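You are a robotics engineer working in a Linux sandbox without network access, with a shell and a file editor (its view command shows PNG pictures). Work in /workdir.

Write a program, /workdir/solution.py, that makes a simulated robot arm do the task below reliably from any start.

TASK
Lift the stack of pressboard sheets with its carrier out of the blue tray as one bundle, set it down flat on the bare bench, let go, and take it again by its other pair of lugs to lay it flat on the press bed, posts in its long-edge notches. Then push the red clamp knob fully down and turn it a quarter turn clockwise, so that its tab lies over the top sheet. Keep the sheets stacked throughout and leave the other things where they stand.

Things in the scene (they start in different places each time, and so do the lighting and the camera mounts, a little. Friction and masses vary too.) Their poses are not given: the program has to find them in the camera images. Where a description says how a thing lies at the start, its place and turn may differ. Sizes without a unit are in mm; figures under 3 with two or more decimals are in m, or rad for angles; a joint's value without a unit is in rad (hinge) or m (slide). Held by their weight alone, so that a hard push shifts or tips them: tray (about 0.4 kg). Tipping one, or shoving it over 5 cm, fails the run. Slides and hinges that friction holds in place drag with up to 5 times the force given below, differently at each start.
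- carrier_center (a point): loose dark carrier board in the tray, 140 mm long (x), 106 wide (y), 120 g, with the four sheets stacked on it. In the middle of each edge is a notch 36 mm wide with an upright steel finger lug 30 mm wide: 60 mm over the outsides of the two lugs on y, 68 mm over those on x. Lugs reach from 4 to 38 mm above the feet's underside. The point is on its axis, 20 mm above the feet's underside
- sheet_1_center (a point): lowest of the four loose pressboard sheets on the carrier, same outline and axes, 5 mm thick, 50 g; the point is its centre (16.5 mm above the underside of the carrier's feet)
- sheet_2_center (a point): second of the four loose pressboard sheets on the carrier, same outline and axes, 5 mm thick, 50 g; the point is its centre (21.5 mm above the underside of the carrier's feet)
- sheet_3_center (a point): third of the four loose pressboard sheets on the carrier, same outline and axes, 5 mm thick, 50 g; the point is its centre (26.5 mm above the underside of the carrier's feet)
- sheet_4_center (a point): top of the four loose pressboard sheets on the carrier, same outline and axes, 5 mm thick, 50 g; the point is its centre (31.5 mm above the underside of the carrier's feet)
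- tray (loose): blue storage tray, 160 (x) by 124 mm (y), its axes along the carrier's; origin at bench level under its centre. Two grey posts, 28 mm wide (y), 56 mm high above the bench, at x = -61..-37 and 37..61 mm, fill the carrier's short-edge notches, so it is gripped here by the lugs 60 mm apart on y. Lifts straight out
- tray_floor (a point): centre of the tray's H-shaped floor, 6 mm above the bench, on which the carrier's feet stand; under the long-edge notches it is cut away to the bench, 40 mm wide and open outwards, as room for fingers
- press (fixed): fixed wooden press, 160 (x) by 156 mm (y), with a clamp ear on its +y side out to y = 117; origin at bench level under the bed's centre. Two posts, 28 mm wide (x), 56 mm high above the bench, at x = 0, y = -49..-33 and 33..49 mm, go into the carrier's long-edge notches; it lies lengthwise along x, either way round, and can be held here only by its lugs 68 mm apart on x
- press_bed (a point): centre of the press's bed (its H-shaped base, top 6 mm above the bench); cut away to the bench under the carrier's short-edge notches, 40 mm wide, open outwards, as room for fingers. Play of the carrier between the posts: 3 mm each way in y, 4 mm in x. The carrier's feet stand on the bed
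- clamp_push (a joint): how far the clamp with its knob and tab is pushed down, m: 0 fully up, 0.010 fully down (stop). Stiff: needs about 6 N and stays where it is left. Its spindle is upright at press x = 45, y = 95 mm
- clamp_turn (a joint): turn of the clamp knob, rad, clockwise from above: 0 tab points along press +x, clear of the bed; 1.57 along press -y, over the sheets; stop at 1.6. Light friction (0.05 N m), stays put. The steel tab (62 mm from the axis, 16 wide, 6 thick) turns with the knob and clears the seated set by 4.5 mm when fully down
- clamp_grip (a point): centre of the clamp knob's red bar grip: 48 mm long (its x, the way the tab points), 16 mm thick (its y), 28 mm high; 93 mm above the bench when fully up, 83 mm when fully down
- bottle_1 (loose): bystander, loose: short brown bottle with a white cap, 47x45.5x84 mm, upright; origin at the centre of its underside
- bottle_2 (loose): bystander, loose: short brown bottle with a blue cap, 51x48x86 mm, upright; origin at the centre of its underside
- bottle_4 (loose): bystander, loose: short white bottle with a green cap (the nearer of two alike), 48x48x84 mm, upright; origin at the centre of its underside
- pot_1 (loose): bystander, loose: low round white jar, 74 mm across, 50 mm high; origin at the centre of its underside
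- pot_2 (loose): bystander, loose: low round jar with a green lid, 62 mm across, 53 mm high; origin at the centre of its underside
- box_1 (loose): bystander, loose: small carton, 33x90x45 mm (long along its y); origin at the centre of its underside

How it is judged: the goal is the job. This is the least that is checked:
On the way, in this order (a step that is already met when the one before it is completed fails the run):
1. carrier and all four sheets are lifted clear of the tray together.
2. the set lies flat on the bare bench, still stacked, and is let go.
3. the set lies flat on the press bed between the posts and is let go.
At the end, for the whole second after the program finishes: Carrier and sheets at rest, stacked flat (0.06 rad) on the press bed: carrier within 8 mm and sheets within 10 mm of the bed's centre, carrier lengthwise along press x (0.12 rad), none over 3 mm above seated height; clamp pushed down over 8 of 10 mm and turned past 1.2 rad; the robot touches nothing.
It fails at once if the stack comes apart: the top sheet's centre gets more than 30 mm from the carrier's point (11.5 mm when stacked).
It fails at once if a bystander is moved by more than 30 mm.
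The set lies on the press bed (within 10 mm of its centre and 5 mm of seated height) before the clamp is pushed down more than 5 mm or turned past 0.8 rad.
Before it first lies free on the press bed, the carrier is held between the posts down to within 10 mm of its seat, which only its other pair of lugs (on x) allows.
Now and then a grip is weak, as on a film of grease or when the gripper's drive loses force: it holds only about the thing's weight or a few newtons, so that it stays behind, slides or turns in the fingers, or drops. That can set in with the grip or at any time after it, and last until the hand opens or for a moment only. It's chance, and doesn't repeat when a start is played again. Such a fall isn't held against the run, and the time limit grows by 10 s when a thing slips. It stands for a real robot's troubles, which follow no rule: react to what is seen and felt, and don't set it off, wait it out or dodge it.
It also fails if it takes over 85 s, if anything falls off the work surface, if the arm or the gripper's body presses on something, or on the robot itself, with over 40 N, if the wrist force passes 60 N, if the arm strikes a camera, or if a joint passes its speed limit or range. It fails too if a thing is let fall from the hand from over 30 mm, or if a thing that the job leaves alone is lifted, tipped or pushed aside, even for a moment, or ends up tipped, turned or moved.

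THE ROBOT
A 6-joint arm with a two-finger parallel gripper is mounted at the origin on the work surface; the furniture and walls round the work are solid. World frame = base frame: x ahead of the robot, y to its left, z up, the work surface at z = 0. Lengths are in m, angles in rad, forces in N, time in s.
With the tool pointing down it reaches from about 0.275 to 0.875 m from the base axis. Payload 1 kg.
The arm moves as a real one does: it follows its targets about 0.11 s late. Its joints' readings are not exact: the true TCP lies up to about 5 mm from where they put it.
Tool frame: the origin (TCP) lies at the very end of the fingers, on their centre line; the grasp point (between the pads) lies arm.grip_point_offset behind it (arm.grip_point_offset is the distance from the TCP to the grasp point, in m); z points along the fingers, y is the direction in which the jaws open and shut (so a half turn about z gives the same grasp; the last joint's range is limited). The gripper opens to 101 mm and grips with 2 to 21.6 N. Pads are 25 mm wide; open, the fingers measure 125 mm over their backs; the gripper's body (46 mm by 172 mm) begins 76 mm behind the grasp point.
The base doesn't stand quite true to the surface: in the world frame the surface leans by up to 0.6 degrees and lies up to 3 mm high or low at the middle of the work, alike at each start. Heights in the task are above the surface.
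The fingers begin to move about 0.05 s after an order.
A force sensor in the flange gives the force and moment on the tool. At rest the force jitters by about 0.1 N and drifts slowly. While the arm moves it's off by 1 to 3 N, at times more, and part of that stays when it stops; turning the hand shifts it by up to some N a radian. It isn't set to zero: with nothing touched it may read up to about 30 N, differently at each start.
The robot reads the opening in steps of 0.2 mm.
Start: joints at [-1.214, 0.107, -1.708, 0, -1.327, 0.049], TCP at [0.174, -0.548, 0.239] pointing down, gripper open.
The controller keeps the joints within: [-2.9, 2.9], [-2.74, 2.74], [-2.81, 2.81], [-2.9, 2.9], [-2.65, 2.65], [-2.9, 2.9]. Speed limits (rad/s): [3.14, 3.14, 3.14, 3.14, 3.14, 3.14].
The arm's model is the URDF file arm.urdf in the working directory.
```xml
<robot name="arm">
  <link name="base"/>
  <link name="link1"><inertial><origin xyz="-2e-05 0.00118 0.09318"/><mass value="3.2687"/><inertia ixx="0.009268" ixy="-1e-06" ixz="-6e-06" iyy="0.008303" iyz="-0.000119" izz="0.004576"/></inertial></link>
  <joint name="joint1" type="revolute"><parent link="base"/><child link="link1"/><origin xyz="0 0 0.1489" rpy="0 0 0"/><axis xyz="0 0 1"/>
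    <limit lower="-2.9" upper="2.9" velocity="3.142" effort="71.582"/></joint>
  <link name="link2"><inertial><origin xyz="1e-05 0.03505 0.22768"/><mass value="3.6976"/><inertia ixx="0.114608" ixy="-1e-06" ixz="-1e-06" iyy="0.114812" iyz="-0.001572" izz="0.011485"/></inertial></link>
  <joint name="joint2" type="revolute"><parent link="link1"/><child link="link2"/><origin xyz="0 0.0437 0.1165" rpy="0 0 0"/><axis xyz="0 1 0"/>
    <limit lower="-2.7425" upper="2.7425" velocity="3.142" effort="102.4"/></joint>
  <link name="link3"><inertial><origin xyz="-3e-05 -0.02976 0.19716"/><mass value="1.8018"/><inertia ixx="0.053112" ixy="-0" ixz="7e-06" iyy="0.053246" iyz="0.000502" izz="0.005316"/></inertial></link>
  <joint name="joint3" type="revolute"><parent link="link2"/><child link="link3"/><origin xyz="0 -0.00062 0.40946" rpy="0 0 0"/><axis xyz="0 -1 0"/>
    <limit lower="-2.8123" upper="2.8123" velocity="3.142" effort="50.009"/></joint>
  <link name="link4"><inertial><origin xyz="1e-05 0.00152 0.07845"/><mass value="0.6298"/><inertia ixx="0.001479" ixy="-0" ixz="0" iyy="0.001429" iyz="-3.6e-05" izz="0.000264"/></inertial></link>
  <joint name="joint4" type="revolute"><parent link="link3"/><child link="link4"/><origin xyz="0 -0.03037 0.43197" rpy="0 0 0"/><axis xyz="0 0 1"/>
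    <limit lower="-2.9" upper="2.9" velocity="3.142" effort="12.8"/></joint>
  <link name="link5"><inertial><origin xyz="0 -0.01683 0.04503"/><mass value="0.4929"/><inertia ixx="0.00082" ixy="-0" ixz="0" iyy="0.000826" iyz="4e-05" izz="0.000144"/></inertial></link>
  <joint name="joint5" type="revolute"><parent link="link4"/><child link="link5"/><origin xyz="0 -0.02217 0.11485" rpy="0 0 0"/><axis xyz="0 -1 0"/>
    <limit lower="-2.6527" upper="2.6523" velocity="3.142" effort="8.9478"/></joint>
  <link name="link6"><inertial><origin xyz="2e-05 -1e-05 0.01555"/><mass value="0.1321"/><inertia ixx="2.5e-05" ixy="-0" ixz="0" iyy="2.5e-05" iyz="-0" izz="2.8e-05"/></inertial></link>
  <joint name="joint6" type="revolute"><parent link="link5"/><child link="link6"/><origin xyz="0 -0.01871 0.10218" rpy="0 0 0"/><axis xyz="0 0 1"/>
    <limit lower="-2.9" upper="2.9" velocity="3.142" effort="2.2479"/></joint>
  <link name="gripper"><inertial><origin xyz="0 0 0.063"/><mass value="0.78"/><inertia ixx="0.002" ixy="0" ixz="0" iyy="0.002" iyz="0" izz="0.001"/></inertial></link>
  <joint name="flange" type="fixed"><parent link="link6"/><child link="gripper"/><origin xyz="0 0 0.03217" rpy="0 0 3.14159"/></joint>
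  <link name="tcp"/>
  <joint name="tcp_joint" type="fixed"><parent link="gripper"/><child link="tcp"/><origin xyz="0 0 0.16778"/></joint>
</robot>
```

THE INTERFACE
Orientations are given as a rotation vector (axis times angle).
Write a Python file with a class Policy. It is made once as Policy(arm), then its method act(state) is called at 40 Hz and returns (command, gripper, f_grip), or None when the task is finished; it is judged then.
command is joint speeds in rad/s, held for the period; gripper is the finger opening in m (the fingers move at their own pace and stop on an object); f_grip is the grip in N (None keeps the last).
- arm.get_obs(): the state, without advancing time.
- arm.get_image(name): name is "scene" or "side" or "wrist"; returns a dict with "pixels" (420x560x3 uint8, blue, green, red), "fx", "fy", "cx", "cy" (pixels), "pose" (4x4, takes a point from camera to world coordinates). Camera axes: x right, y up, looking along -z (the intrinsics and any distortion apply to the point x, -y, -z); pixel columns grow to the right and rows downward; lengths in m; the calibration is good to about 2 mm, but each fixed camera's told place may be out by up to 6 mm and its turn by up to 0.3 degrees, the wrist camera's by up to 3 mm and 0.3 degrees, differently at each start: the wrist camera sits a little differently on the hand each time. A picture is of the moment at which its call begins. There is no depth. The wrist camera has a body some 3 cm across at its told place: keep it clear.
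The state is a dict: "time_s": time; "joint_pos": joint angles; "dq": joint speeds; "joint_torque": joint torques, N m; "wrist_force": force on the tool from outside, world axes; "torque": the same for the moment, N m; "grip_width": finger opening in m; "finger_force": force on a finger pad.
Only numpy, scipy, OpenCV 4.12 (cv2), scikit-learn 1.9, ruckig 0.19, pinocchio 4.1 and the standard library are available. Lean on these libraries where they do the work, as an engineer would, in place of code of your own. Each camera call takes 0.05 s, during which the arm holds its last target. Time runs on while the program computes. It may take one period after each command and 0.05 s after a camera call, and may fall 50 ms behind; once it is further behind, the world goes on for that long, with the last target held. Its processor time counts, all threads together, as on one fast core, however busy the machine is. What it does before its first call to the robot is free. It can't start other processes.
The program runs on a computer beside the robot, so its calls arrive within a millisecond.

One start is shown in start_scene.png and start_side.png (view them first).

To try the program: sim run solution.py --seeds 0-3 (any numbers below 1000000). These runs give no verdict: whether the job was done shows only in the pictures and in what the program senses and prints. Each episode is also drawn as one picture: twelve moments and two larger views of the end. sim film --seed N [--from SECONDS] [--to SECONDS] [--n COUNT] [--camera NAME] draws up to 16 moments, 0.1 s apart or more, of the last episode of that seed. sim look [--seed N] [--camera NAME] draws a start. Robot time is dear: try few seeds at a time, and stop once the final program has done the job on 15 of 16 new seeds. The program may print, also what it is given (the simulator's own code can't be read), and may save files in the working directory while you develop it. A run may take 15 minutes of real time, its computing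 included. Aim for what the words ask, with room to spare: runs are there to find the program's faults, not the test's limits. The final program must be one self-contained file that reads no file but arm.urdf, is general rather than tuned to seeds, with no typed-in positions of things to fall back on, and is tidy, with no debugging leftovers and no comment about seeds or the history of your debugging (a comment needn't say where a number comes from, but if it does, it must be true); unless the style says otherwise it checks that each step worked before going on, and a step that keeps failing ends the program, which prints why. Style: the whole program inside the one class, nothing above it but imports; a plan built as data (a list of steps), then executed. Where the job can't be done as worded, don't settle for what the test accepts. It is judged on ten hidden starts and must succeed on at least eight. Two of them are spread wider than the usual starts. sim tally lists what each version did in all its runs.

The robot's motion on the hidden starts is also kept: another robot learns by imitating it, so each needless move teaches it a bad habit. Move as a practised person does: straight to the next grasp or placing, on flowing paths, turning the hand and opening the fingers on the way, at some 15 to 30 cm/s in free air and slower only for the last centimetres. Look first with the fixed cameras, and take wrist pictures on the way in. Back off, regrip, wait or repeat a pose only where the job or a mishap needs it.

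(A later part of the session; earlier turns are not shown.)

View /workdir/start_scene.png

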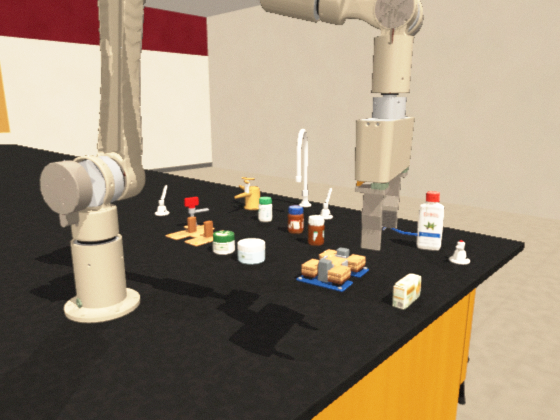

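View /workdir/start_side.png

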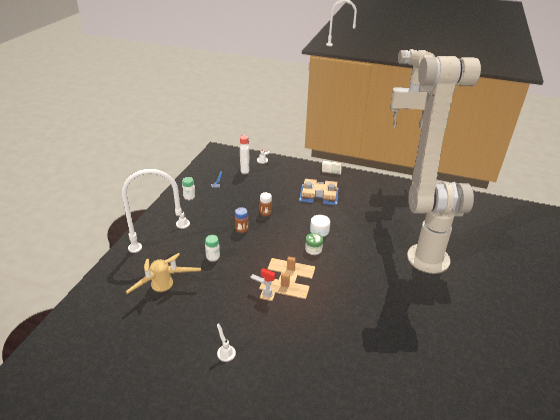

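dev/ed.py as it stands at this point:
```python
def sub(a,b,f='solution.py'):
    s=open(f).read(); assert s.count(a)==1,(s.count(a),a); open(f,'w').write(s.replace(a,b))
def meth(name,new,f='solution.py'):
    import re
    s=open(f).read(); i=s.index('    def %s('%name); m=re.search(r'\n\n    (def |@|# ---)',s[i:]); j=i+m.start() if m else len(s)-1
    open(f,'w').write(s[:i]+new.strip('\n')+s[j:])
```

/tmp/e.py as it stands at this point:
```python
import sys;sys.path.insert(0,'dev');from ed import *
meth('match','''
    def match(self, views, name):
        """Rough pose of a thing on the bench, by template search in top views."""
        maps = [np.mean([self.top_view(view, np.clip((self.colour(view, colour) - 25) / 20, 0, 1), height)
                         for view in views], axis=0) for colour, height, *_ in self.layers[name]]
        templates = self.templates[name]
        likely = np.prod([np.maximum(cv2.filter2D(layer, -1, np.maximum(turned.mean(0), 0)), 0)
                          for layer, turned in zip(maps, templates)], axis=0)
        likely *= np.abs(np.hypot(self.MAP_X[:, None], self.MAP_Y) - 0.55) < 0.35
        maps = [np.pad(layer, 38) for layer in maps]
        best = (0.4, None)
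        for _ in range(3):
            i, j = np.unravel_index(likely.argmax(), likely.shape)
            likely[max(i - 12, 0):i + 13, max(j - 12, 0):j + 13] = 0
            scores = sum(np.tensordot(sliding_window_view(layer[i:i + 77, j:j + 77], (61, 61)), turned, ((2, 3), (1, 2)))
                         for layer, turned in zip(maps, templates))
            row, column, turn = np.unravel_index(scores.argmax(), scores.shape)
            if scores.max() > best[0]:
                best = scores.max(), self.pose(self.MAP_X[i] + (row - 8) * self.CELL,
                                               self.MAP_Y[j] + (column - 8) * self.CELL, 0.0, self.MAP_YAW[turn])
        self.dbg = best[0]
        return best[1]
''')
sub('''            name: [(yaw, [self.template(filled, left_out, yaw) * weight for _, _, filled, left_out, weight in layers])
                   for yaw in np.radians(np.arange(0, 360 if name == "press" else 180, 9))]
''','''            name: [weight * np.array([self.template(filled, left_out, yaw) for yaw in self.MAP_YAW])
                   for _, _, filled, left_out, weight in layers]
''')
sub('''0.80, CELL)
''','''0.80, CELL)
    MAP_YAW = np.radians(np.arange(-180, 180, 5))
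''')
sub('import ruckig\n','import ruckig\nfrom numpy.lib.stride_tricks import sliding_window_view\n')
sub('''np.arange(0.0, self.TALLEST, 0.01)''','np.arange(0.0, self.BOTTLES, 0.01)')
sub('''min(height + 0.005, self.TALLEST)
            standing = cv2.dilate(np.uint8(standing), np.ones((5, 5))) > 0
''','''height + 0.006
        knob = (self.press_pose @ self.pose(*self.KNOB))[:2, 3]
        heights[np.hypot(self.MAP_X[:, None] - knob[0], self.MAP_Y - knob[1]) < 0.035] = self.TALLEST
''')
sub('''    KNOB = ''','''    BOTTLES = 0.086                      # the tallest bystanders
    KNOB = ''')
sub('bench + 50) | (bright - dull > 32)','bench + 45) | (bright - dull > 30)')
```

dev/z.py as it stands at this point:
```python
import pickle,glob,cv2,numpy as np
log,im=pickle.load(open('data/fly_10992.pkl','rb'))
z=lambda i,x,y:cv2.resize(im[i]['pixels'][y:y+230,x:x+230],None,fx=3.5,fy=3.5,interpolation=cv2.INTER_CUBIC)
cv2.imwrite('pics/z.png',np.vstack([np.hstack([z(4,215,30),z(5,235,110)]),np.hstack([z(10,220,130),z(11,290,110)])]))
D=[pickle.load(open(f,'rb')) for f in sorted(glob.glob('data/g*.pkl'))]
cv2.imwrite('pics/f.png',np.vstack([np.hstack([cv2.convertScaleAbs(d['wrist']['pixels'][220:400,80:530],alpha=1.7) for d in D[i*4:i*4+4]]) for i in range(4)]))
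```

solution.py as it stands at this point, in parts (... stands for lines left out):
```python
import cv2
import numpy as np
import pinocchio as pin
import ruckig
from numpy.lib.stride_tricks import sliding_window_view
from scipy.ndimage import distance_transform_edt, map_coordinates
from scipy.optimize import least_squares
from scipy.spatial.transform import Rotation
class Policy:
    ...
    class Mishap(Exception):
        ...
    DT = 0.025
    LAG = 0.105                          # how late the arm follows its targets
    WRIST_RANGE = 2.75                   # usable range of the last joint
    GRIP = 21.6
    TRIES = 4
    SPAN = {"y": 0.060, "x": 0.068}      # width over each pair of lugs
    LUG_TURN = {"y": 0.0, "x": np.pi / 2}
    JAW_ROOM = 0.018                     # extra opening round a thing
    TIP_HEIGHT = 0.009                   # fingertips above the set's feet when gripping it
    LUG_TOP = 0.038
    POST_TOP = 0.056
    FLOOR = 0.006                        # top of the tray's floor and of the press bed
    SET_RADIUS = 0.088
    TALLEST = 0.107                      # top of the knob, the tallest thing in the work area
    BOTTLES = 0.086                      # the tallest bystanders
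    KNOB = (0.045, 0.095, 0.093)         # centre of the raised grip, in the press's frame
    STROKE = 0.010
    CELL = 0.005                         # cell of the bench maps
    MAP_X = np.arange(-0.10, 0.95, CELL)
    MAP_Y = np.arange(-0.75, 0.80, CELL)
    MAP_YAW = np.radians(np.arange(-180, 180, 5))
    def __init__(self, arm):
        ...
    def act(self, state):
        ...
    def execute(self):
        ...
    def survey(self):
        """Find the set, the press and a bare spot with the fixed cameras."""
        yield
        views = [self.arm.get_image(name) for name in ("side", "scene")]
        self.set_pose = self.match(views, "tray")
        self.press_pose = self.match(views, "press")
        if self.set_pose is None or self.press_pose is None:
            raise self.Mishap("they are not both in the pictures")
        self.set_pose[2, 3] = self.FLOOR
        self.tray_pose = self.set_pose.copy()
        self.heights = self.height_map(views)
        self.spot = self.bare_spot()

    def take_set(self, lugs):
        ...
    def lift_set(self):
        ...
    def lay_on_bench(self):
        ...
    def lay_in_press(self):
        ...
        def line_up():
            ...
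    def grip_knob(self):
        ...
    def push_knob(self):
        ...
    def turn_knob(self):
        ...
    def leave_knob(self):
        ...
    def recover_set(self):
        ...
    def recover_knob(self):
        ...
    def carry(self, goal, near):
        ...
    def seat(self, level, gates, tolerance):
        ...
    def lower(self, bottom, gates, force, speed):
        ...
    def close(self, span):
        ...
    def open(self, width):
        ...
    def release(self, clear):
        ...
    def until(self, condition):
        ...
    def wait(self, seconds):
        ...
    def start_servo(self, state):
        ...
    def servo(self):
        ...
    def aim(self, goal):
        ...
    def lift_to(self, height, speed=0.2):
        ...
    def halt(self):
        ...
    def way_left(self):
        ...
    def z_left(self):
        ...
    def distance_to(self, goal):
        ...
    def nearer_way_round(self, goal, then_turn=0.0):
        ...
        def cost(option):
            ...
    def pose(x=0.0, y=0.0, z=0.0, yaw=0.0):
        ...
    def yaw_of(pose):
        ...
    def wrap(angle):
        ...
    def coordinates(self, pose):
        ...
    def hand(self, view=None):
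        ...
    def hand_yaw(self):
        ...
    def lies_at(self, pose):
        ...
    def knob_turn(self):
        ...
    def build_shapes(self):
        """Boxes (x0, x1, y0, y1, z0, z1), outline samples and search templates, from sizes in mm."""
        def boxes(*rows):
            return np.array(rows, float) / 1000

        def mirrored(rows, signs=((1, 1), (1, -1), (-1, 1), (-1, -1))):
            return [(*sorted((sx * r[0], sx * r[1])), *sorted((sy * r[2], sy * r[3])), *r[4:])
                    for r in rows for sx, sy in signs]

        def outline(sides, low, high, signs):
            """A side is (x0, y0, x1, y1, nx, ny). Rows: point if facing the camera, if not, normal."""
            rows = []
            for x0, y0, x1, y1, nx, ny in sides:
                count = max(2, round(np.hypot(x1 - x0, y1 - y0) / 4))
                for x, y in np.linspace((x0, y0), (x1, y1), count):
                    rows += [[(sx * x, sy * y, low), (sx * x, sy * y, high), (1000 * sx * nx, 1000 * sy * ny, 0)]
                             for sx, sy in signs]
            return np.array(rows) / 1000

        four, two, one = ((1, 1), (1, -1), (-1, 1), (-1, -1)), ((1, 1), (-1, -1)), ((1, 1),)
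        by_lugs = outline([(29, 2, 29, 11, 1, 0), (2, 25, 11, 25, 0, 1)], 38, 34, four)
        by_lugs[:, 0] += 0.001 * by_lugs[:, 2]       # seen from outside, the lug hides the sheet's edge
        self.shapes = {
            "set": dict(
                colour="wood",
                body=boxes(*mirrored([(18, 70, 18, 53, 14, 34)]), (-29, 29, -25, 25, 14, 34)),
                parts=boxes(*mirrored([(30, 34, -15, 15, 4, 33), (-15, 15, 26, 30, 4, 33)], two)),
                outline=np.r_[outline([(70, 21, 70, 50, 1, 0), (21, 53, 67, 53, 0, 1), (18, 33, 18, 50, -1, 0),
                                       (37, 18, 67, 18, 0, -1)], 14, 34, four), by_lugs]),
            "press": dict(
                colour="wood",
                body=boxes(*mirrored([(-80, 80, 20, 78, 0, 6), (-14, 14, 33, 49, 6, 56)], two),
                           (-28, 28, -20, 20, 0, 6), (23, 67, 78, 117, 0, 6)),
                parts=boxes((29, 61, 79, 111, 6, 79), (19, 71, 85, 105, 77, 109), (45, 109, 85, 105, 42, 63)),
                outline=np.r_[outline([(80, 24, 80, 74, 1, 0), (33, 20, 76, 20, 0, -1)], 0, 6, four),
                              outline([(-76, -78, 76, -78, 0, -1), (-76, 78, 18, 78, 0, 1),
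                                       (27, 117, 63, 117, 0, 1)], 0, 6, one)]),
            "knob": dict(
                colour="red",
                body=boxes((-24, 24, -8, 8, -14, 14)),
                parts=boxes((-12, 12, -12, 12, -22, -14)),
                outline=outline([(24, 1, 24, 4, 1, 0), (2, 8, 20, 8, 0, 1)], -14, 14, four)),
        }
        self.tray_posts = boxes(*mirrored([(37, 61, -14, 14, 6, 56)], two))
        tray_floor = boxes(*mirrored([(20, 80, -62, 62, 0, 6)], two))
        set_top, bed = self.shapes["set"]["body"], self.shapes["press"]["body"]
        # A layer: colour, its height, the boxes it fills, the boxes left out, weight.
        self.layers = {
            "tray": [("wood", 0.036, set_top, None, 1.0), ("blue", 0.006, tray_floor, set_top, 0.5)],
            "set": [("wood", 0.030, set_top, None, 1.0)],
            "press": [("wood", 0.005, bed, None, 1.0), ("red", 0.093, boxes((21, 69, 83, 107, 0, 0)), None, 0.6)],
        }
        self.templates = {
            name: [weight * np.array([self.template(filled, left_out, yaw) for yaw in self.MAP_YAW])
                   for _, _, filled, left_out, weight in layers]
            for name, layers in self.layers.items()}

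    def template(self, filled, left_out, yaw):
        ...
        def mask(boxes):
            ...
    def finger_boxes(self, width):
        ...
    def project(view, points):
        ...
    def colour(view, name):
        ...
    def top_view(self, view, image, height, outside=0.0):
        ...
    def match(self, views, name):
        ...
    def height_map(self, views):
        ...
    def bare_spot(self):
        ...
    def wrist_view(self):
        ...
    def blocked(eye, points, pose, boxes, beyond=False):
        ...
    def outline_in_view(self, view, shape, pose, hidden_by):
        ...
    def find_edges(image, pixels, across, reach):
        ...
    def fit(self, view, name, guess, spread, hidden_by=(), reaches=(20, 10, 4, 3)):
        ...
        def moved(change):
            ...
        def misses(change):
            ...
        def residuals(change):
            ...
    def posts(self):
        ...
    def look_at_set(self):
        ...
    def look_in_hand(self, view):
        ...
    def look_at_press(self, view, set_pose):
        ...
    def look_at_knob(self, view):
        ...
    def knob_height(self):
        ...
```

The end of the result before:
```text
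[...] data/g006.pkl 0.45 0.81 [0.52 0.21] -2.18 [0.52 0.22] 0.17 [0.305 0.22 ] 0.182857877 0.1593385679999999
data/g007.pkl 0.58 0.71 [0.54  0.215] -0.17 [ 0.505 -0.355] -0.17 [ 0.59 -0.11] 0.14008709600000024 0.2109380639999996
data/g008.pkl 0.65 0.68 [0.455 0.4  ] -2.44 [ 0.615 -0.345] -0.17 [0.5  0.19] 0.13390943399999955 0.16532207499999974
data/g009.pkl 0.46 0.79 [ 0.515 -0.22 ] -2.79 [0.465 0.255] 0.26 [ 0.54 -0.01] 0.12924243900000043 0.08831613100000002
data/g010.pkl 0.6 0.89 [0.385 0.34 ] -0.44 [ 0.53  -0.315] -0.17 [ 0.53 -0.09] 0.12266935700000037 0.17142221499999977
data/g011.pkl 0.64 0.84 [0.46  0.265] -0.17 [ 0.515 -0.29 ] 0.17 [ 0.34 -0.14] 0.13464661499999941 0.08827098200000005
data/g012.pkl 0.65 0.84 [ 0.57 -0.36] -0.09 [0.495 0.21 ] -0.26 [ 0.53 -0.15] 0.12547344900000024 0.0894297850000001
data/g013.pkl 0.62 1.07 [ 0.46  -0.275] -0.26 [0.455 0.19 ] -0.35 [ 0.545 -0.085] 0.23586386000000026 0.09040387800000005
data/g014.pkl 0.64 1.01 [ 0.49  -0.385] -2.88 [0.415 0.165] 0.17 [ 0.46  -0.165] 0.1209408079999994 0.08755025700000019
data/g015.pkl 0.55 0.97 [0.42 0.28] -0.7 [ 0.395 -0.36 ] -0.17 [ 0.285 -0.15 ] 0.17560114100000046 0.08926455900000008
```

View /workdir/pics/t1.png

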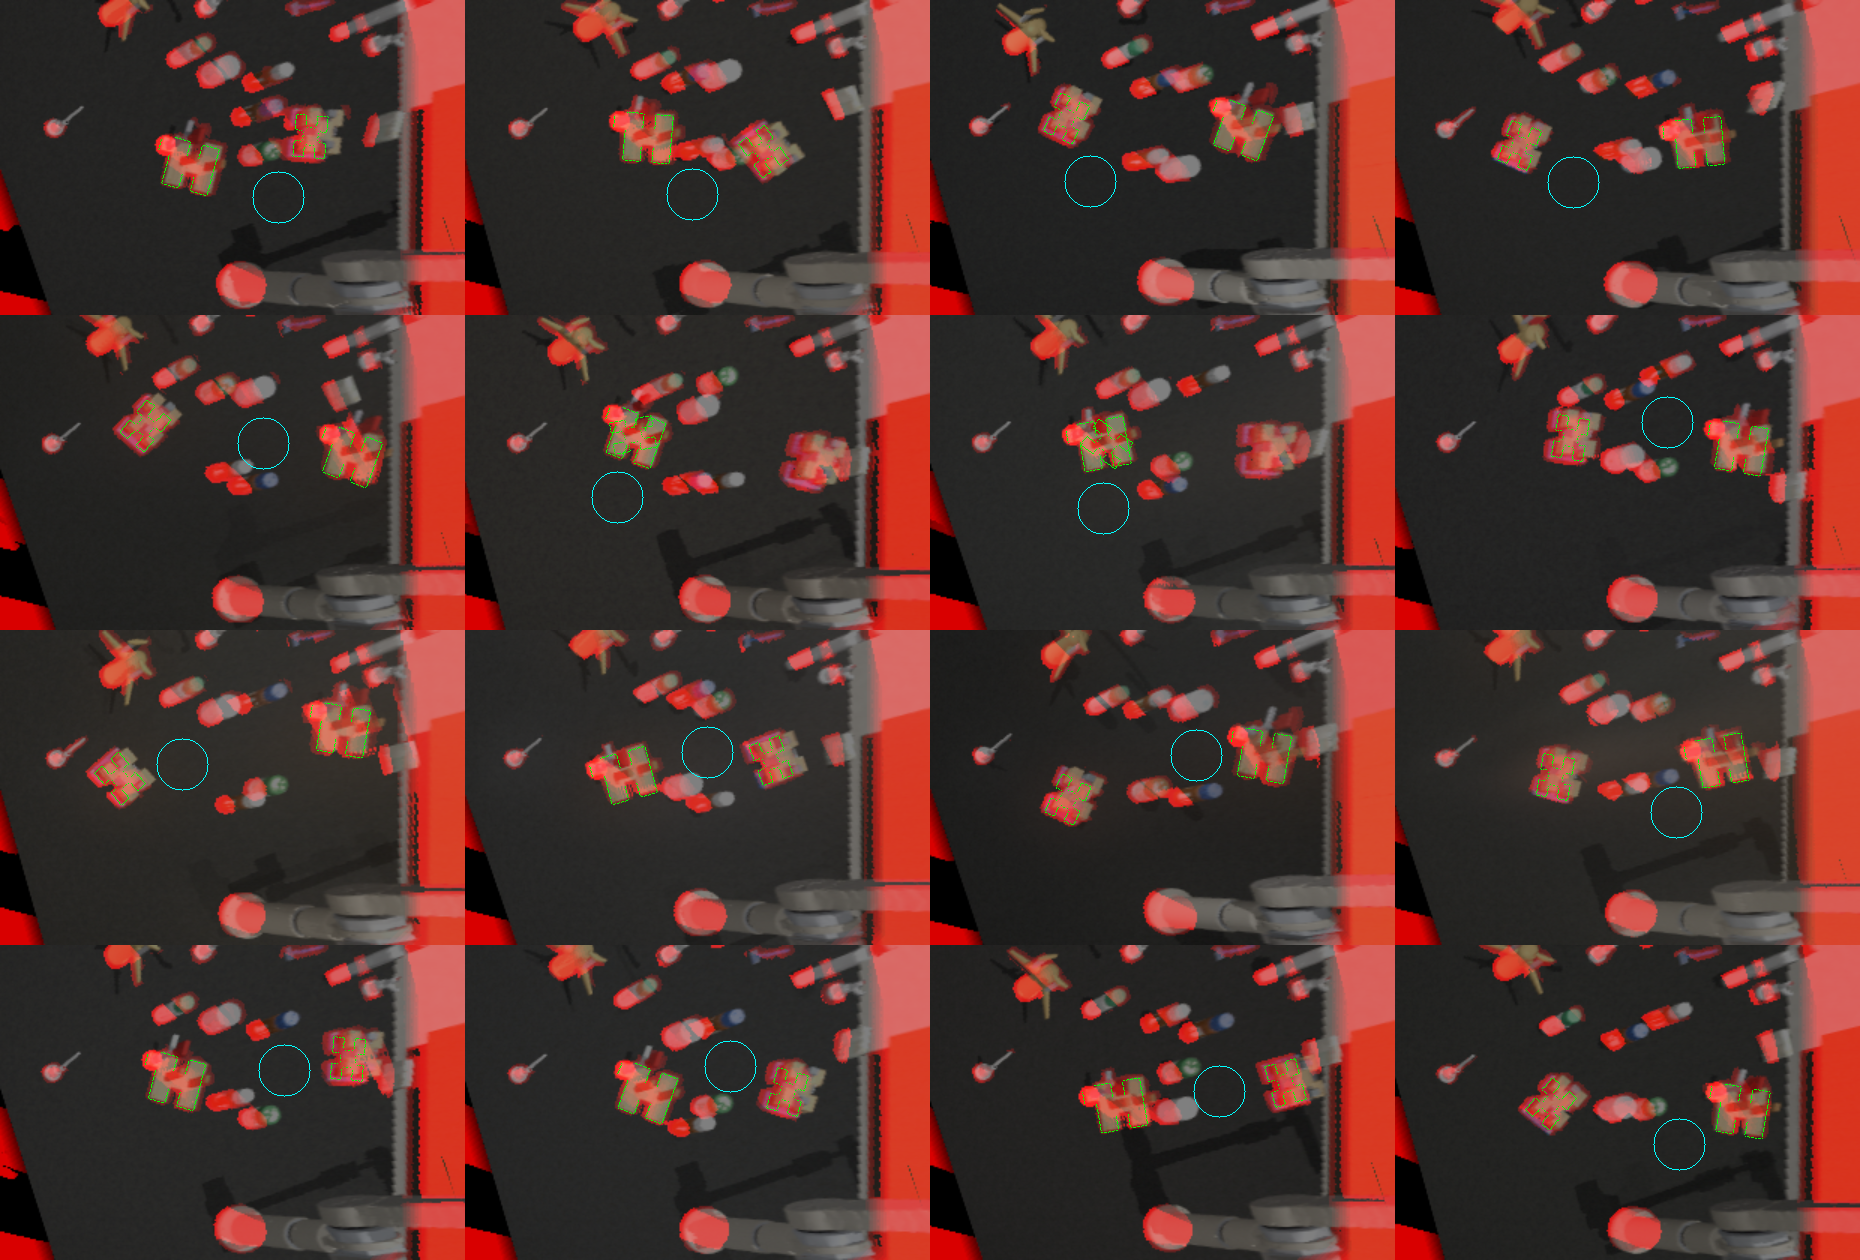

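```bash
cd /workdir; cat > dev/t2.py <<'E'
import sys,pickle,glob,cv2,numpy as np,time
sys.path.insert(0,'.');from solution import Policy
P=Policy(None);rows=[]
for f,p in ((0,(.495,-.235)),(5,(.46,-.38)),(6,(.5,-.3)),(9,(.515,-.22)),(15,(.42,.28))):
    d=pickle.load(open('data/g%03d.pkl'%f,'rb'));r=[]
    for v in (d['side'],d['scene']):
        u=P.project(v,np.array([*p,.02])).astype(int);s=np.s_[u[1]-30:u[1]+30,u[0]-40:u[0]+40]
        m=np.dstack([np.clip((P.colour(v,c)-25)/20,0,1) for c in('blue','wood','red')])*255
        r+=[v['pixels'][s],m[s].astype('u1')]
    rows.append(np.hstack(r))
cv2.imwrite('pics/t2.png',cv2.resize(np.vstack(rows),None,fx=4,fy=4,interpolation=0))
E
python dev/t2.py
```

View /workdir/pics/t2.png

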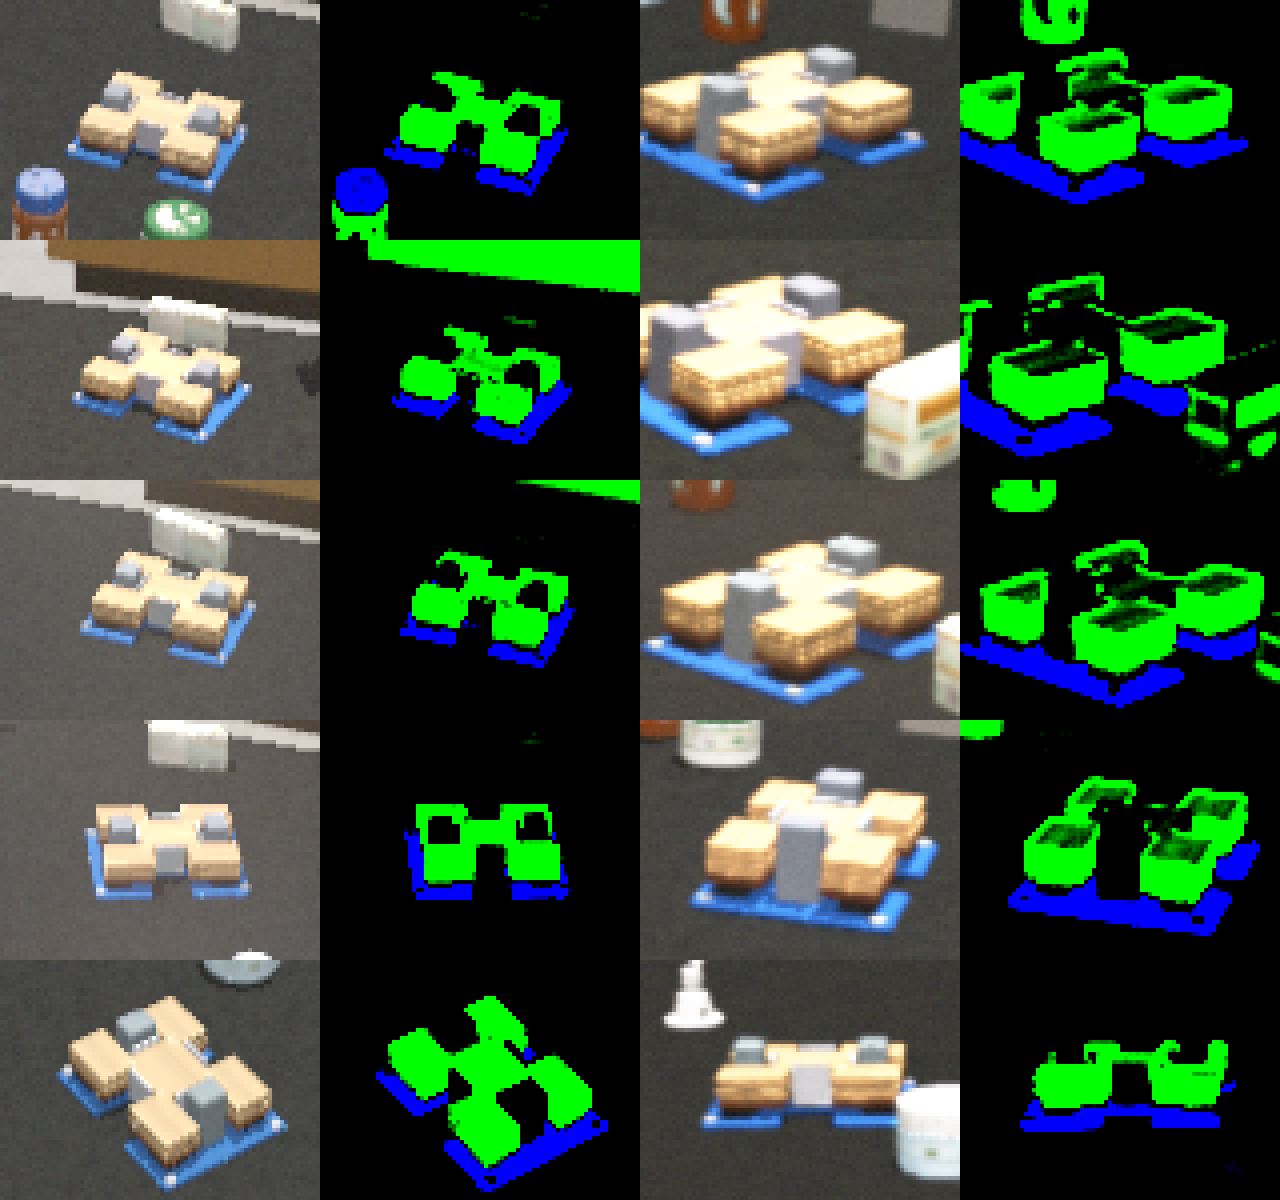

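```bash
cd /workdir; cat > /tmp/e.py <<'E'
import sys;sys.path.insert(0,'dev');from ed import *
sub('''        self.set_pose = self.match(views, "tray")
        self.press_pose = self.match(views, "press")
        if self.set_pose is None or self.press_pose is None:
            raise self.Mishap("they are not both in the pictures")
''','''        self.press_pose = self.match(views, "press")
        self.set_pose = self.match(views, "tray", apart_from=self.press_pose)
''')
sub('def match(self, views, name):','def match(self, views, name, apart_from=None):')
sub('''< 0.35
        maps''','''< 0.35
        if apart_from is not None:
            likely *= np.hypot(self.MAP_X[:, None] - apart_from[0, 3], self.MAP_Y - apart_from[1, 3]) > 0.14
        maps''')
sub('best = (0.4, None)','best = (0.25, None)')
sub('''        self.dbg = best[0]
''','''        self.dbg = best[0]
        if best[1] is None:
            raise self.Mishap(f"the {name} is not in the pictures")
''')
sub('("wood", 0.036, set_top','("wood", 0.026, set_top')
E
python /tmp/e.py; cat > dev/t3.py <<'E'
import sys,pickle,glob,cv2,numpy as np,time
sys.path.insert(0,'.');from solution import Policy
np.set_printoptions(precision=4,suppress=True,linewidth=160)
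from scipy.spatial.transform import Rotation as Ro
cv2.setNumThreads(1)
P=Policy(None)
def s(T): return np.r_[T[:3,3]*1000,Ro.from_matrix(T[:3,:3]).as_euler('ZYX',degrees=True)].round(1)
def draw(v,name,T,hb,im):
    l,px,a=P.outline_in_view(v,P.shapes[name],T,hb)
    for p in px: cv2.circle(im,tuple((p*2+.5).astype(int).tolist()),1,(0,0,255),-1)
for f in sorted(glob.glob('data/g*.pkl')):
    d=pickle.load(open(f,'rb'));v=[d['side'],d['scene']];b=P.match(v,'press');a=P.match(v,'tray',b);a[2,3]=.006
    v[0]['hidden_by']=[]
    r=[P.fit(v[0],'set',a@P.pose(yaw=y),(.02,.001,.001,.3),[(a,P.tray_posts)],(4,3,3,2,2)) for y in (-.2,0,.2)]
    T,q=P.fit(v[0],'press',b,(.02,.001,.001,.3),[],(4,3,2))
    print(f[5:9],round(P.dbg,2),s(a)[[0,1,3]],*[(s(T)[[0,1,3]],round(float(q),2)) for T,q in r],'|',s(b)[[0,1,3]],s(T)[[0,1,3]],q.round(2))
out=[]
for f,g in (('fly_10992',3),('fly_12738',1)):
    log,ims=pickle.load(open('data/%s.pkl'%f,'rb'))
    d=[pickle.load(open(x,'rb')) for x in sorted(glob.glob('data/g*.pkl'))]
    d=[x for x in d if int(1e5*x['side']['pose'][0,3])==int(f[4:])][0];v=[d['side'],d['scene']];b=P.match(v,'press');a=P.match(v,'tray',b);a[2,3]=.006
    print(s(a),s(b))
    for i,c in enumerate(ims):
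        c['joint_pos']=c['st']['joint_pos'];c['hidden_by']=[(P.hand(c),P.finger_boxes(c['st']['grip_width']))]
        im=cv2.resize(c['pixels'],None,fx=2,fy=2)
        for name,G,hb in (('set',a,[(a,P.tray_posts)]),('press',b,[])):
            t=time.process_time();T,q=P.fit(c,name,G,(.02,.006,.008,.15),hb);t=time.process_time()-t
            if q>0.2:
                ok=0
                for k in range(20):
                    T2,q2=P.fit(c,name,T@P.pose(*np.random.uniform(-1,1,4)*[.015,.015,.005,.2]),(.02,.006,.008,.15),hb);ok+=np.linalg.norm(T2[:2,3]-T[:2,3])<.002
                print(i,name,s(T),round(q,2),round(t,3),ok);draw(c,name,T,hb,im)
        if i in(4,5,10,11) and g==3: out.append(im)
cv2.imwrite('pics/t3.png',np.vstack([np.hstack(out[:2]),np.hstack(out[2:])]))
E
OMP_NUM_THREADS=1 python dev/t3.py
```

View /workdir/pics/t3.png

```text
g000 0.5 [ 480. -220.  -10.] (array([ 492.3, -222. ,  -14. ]), 0.59) (array([ 498.7, -230.1,   -5.4]), 0.75) (array([ 498.8, -230.1,   -5.4]), 0.75) | [395. 165. -15.] [398.1 156.9 -13.8] 0.99
g001 0.56 [ 445. -195. -145.] (array([ 443.6, -193.5, -144. ]), 0.92) (array([ 443.7, -193.4, -143.8]), 0.92) (array([ 443.8, -193. , -143.5]), 0.93) | [490. 190.  -5.] [490.3 190.7  -3.9] 1.0
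g002 0.6 [555. 335. -25.] (array([559.3, 340.8, -25.6]), 0.96) (array([559.3, 340.8, -25.6]), 0.96) (array([559.3, 340.8, -25.6]), 0.96) | [ 515. -245.  -20.] [ 516.4 -242.9  -18.2] 0.98
g003 0.64 [470. 375. -20.] (array([464.7, 388.2, -22.8]), 0.99) (array([464.7, 388.2, -22.8]), 0.99) (array([464.7, 388.2, -22.7]), 0.99) | [ 475. -215.    5.] [ 476.6 -206.1    9.3] 1.0
g004 0.66 [580. 315. -40.] (array([583. , 316.9, -41.8]), 0.94) (array([583. , 316.9, -41.7]), 0.94) (array([583. , 316.9, -41.7]), 0.94) | [ 475. -375.  -20.] [ 482.3 -376.3  -13.3] 0.98
g005 0.48 [ 445. -360.  -20.] (array([ 454.2, -343.4,  -15.7]), 0.77) (array([ 455.1, -343.6,  -15.9]), 0.8) (array([ 454.8, -343.5,  -15.5]), 0.76) | [540. 230. -20.] [542.5 226.1 -18.6] 0.95
g006 0.45 [ 495. -325.   -5.] (array([ 494.5, -304.8,   -4. ]), 0.81) (array([ 494.6, -304.8,   -3.9]), 0.81) (array([ 494.6, -304.8,   -3.8]), 0.81) | [520. 220.  10.] [523.3 218.9  12.7] 1.0
g007 0.6 [535. 210. -10.] (array([538.4, 217.6,  -9.5]), 0.84) (array([538.5, 217.6,  -9.4]), 0.84) (array([538.5, 217.6,  -9.4]), 0.84) | [ 505. -355.  -10.] [ 508.6 -358.7   -7.4] 0.99
g008 0.62 [ 455.  400. -140.] (array([ 455.4,  401.9, -138.4]), 0.81) (array([ 455.4,  401.9, -138.4]), 0.81) (array([ 455.4,  401.9, -138.3]), 0.81) | [ 615. -345.  -10.] [ 620.1 -343.1   -5.2] 0.98
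g009 0.6 [ 515. -235. -160.] (array([ 511.7, -214.6, -158.2]), 0.86) (array([ 511.7, -214.6, -158.2]), 0.86) (array([ 511.7, -214.6, -158.1]), 0.86) | [465. 255.  15.] [469.3 259.   16.3] 0.99
g010 0.51 [ 395.  320. -120.] (array([ 398.1,  331.6, -132. ]), 0.31) (array([ 396.2,  324.9, -122.2]), 0.26) (array([ 391.9,  316.2, -108. ]), 0.22) | [ 530. -315.  -10.] [ 533.5 -320.9  -15. ] 0.98
g011 0.62 [465. 250. -15.] (array([461.9, 265.7, -14.4]), 0.89) (array([461.9, 265.7, -14.4]), 0.9) (array([461.9, 265.7, -14.3]), 0.9) | [ 515. -290.   10.] [ 514.8 -278.1   13.5] 0.96
g012 0.56 [ 560. -370.  -10.] (array([ 572.4, -359.8,   -3.7]), 0.79) (array([ 572.4, -359.8,   -3.6]), 0.79) (array([ 572.5, -359.8,   -3.5]), 0.79) | [495. 210. -15.] [494.7 205.7 -15.3] 0.98
g013 0.59 [ 455. -275.  -20.] (array([ 461.9, -273.3,  -18.4]), 0.85) (array([ 462. , -273.3,  -18.3]), 0.85) (array([ 461.8, -273.2,  -18.2]), 0.85) | [455. 190. -20.] [454.3 190.2 -19.9] 0.95
g014 0.48 [ 520. -360. -160.] (array([ 523.2, -352.1, -171.8]), 0.07) (array([ 521.2, -361.8, -157.6]), 0.19) (array([ 518.6, -363.9, -153.3]), 0.21) | [415. 165.  10.] [418.1 157.7   8.7] 1.0
g015 0.64 [420. 270. -40.] (array([415.7, 282.2, -40.7]), 0.97) (array([415.7, 282.2, -40.7]), 0.97) (array([415.7, 282.2, -40.7]), 0.97) | [ 395. -360.  -10.] [ 399.8 -350.5   -6.4] 0.99
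[470. 375.   6. -20.   0.   0.] [ 475. -215.    0.    5.    0.    0.]
0 press [ 482.1 -224.6   -0.3    9.    -0.     0. ] 1.0 0.021 4
1 press [ 478.1 -228.2    0.3    8.8    0.2   -0.1] 1.0 0.022 20
2 set [470.3 370.6   9.9 -23.3  -0.2   0. ] 0.99 0.2 20
3 set [471.2 371.6   9.3 -23.4  -0.1   0. ] 0.91 0.068 20
4 set [471.  371.8   7.6 -23.2  -0.2   0. ] 0.99 0.071 20
5 set [471.7 370.8   7.3 -23.3  -0.1   0.2] 0.93 0.085 19
6 set [470.8 370.8   9.4 -23.2   0.    0. ] 0.98 0.37 20
7 set [470.6 369.3  10.  -23.3  -0.2   0. ] 0.98 0.104 20
7 press [ 477.5 -231.4    1.3    8.6    0.     0. ] 1.0 0.018 1
8 press [ 478.7 -229.     0.3    8.8    0.1    0.3] 1.0 0.027 20
9 press [ 478.8 -228.5    0.4    8.7    0.1    0.2] 1.0 0.024 20
10 press [ 479.5 -230.2   -0.1    8.8    0.1   -0.1] 1.0 0.022 20
11 press [ 478.8 -229.    -0.6    8.9   -0.     0.1] 1.0 0.02 20
[ 445. -195.    6. -145.    0.    0.] [490. 190.   0.  -5.   0.   0.]
1 set [ 443.9 -190.8    9.2 -144.2    0.1   -0. ] 1.0 0.029 20
2 set [ 444.3 -187.7    6.9 -144.     0.     0. ] 0.97 0.022 18
2 press [491.7 193.8   0.8  -4.1  -0.    0. ] 1.0 0.016 8
5 press [486.8 190.6  -2.3  -4.    0.   -0. ] 1.0 0.016 17
6 press [489.4 192.    1.   -4.1  -0.3   0.1] 1.0 0.018 20
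7 press [490.6 190.9   2.9  -4.1  -0.   -0.2] 1.0 0.018 20
8 set [ 447.  -187.7    5.3 -141.    -0.     0. ] 0.83 0.019 4
8 press [491.6 191.1   1.1  -4.1  -0.    0.1] 1.0 0.021 20
9 press [492.  191.1   0.9  -4.2  -0.   -0.1] 0.92 0.022 20
10 press [489.3 188.1   0.4  -4.1  -0.2  -0. ] 0.96 0.02 20
11 press [491.7 191.5   0.8  -4.1  -0.1  -0. ] 0.85 0.02 20
```

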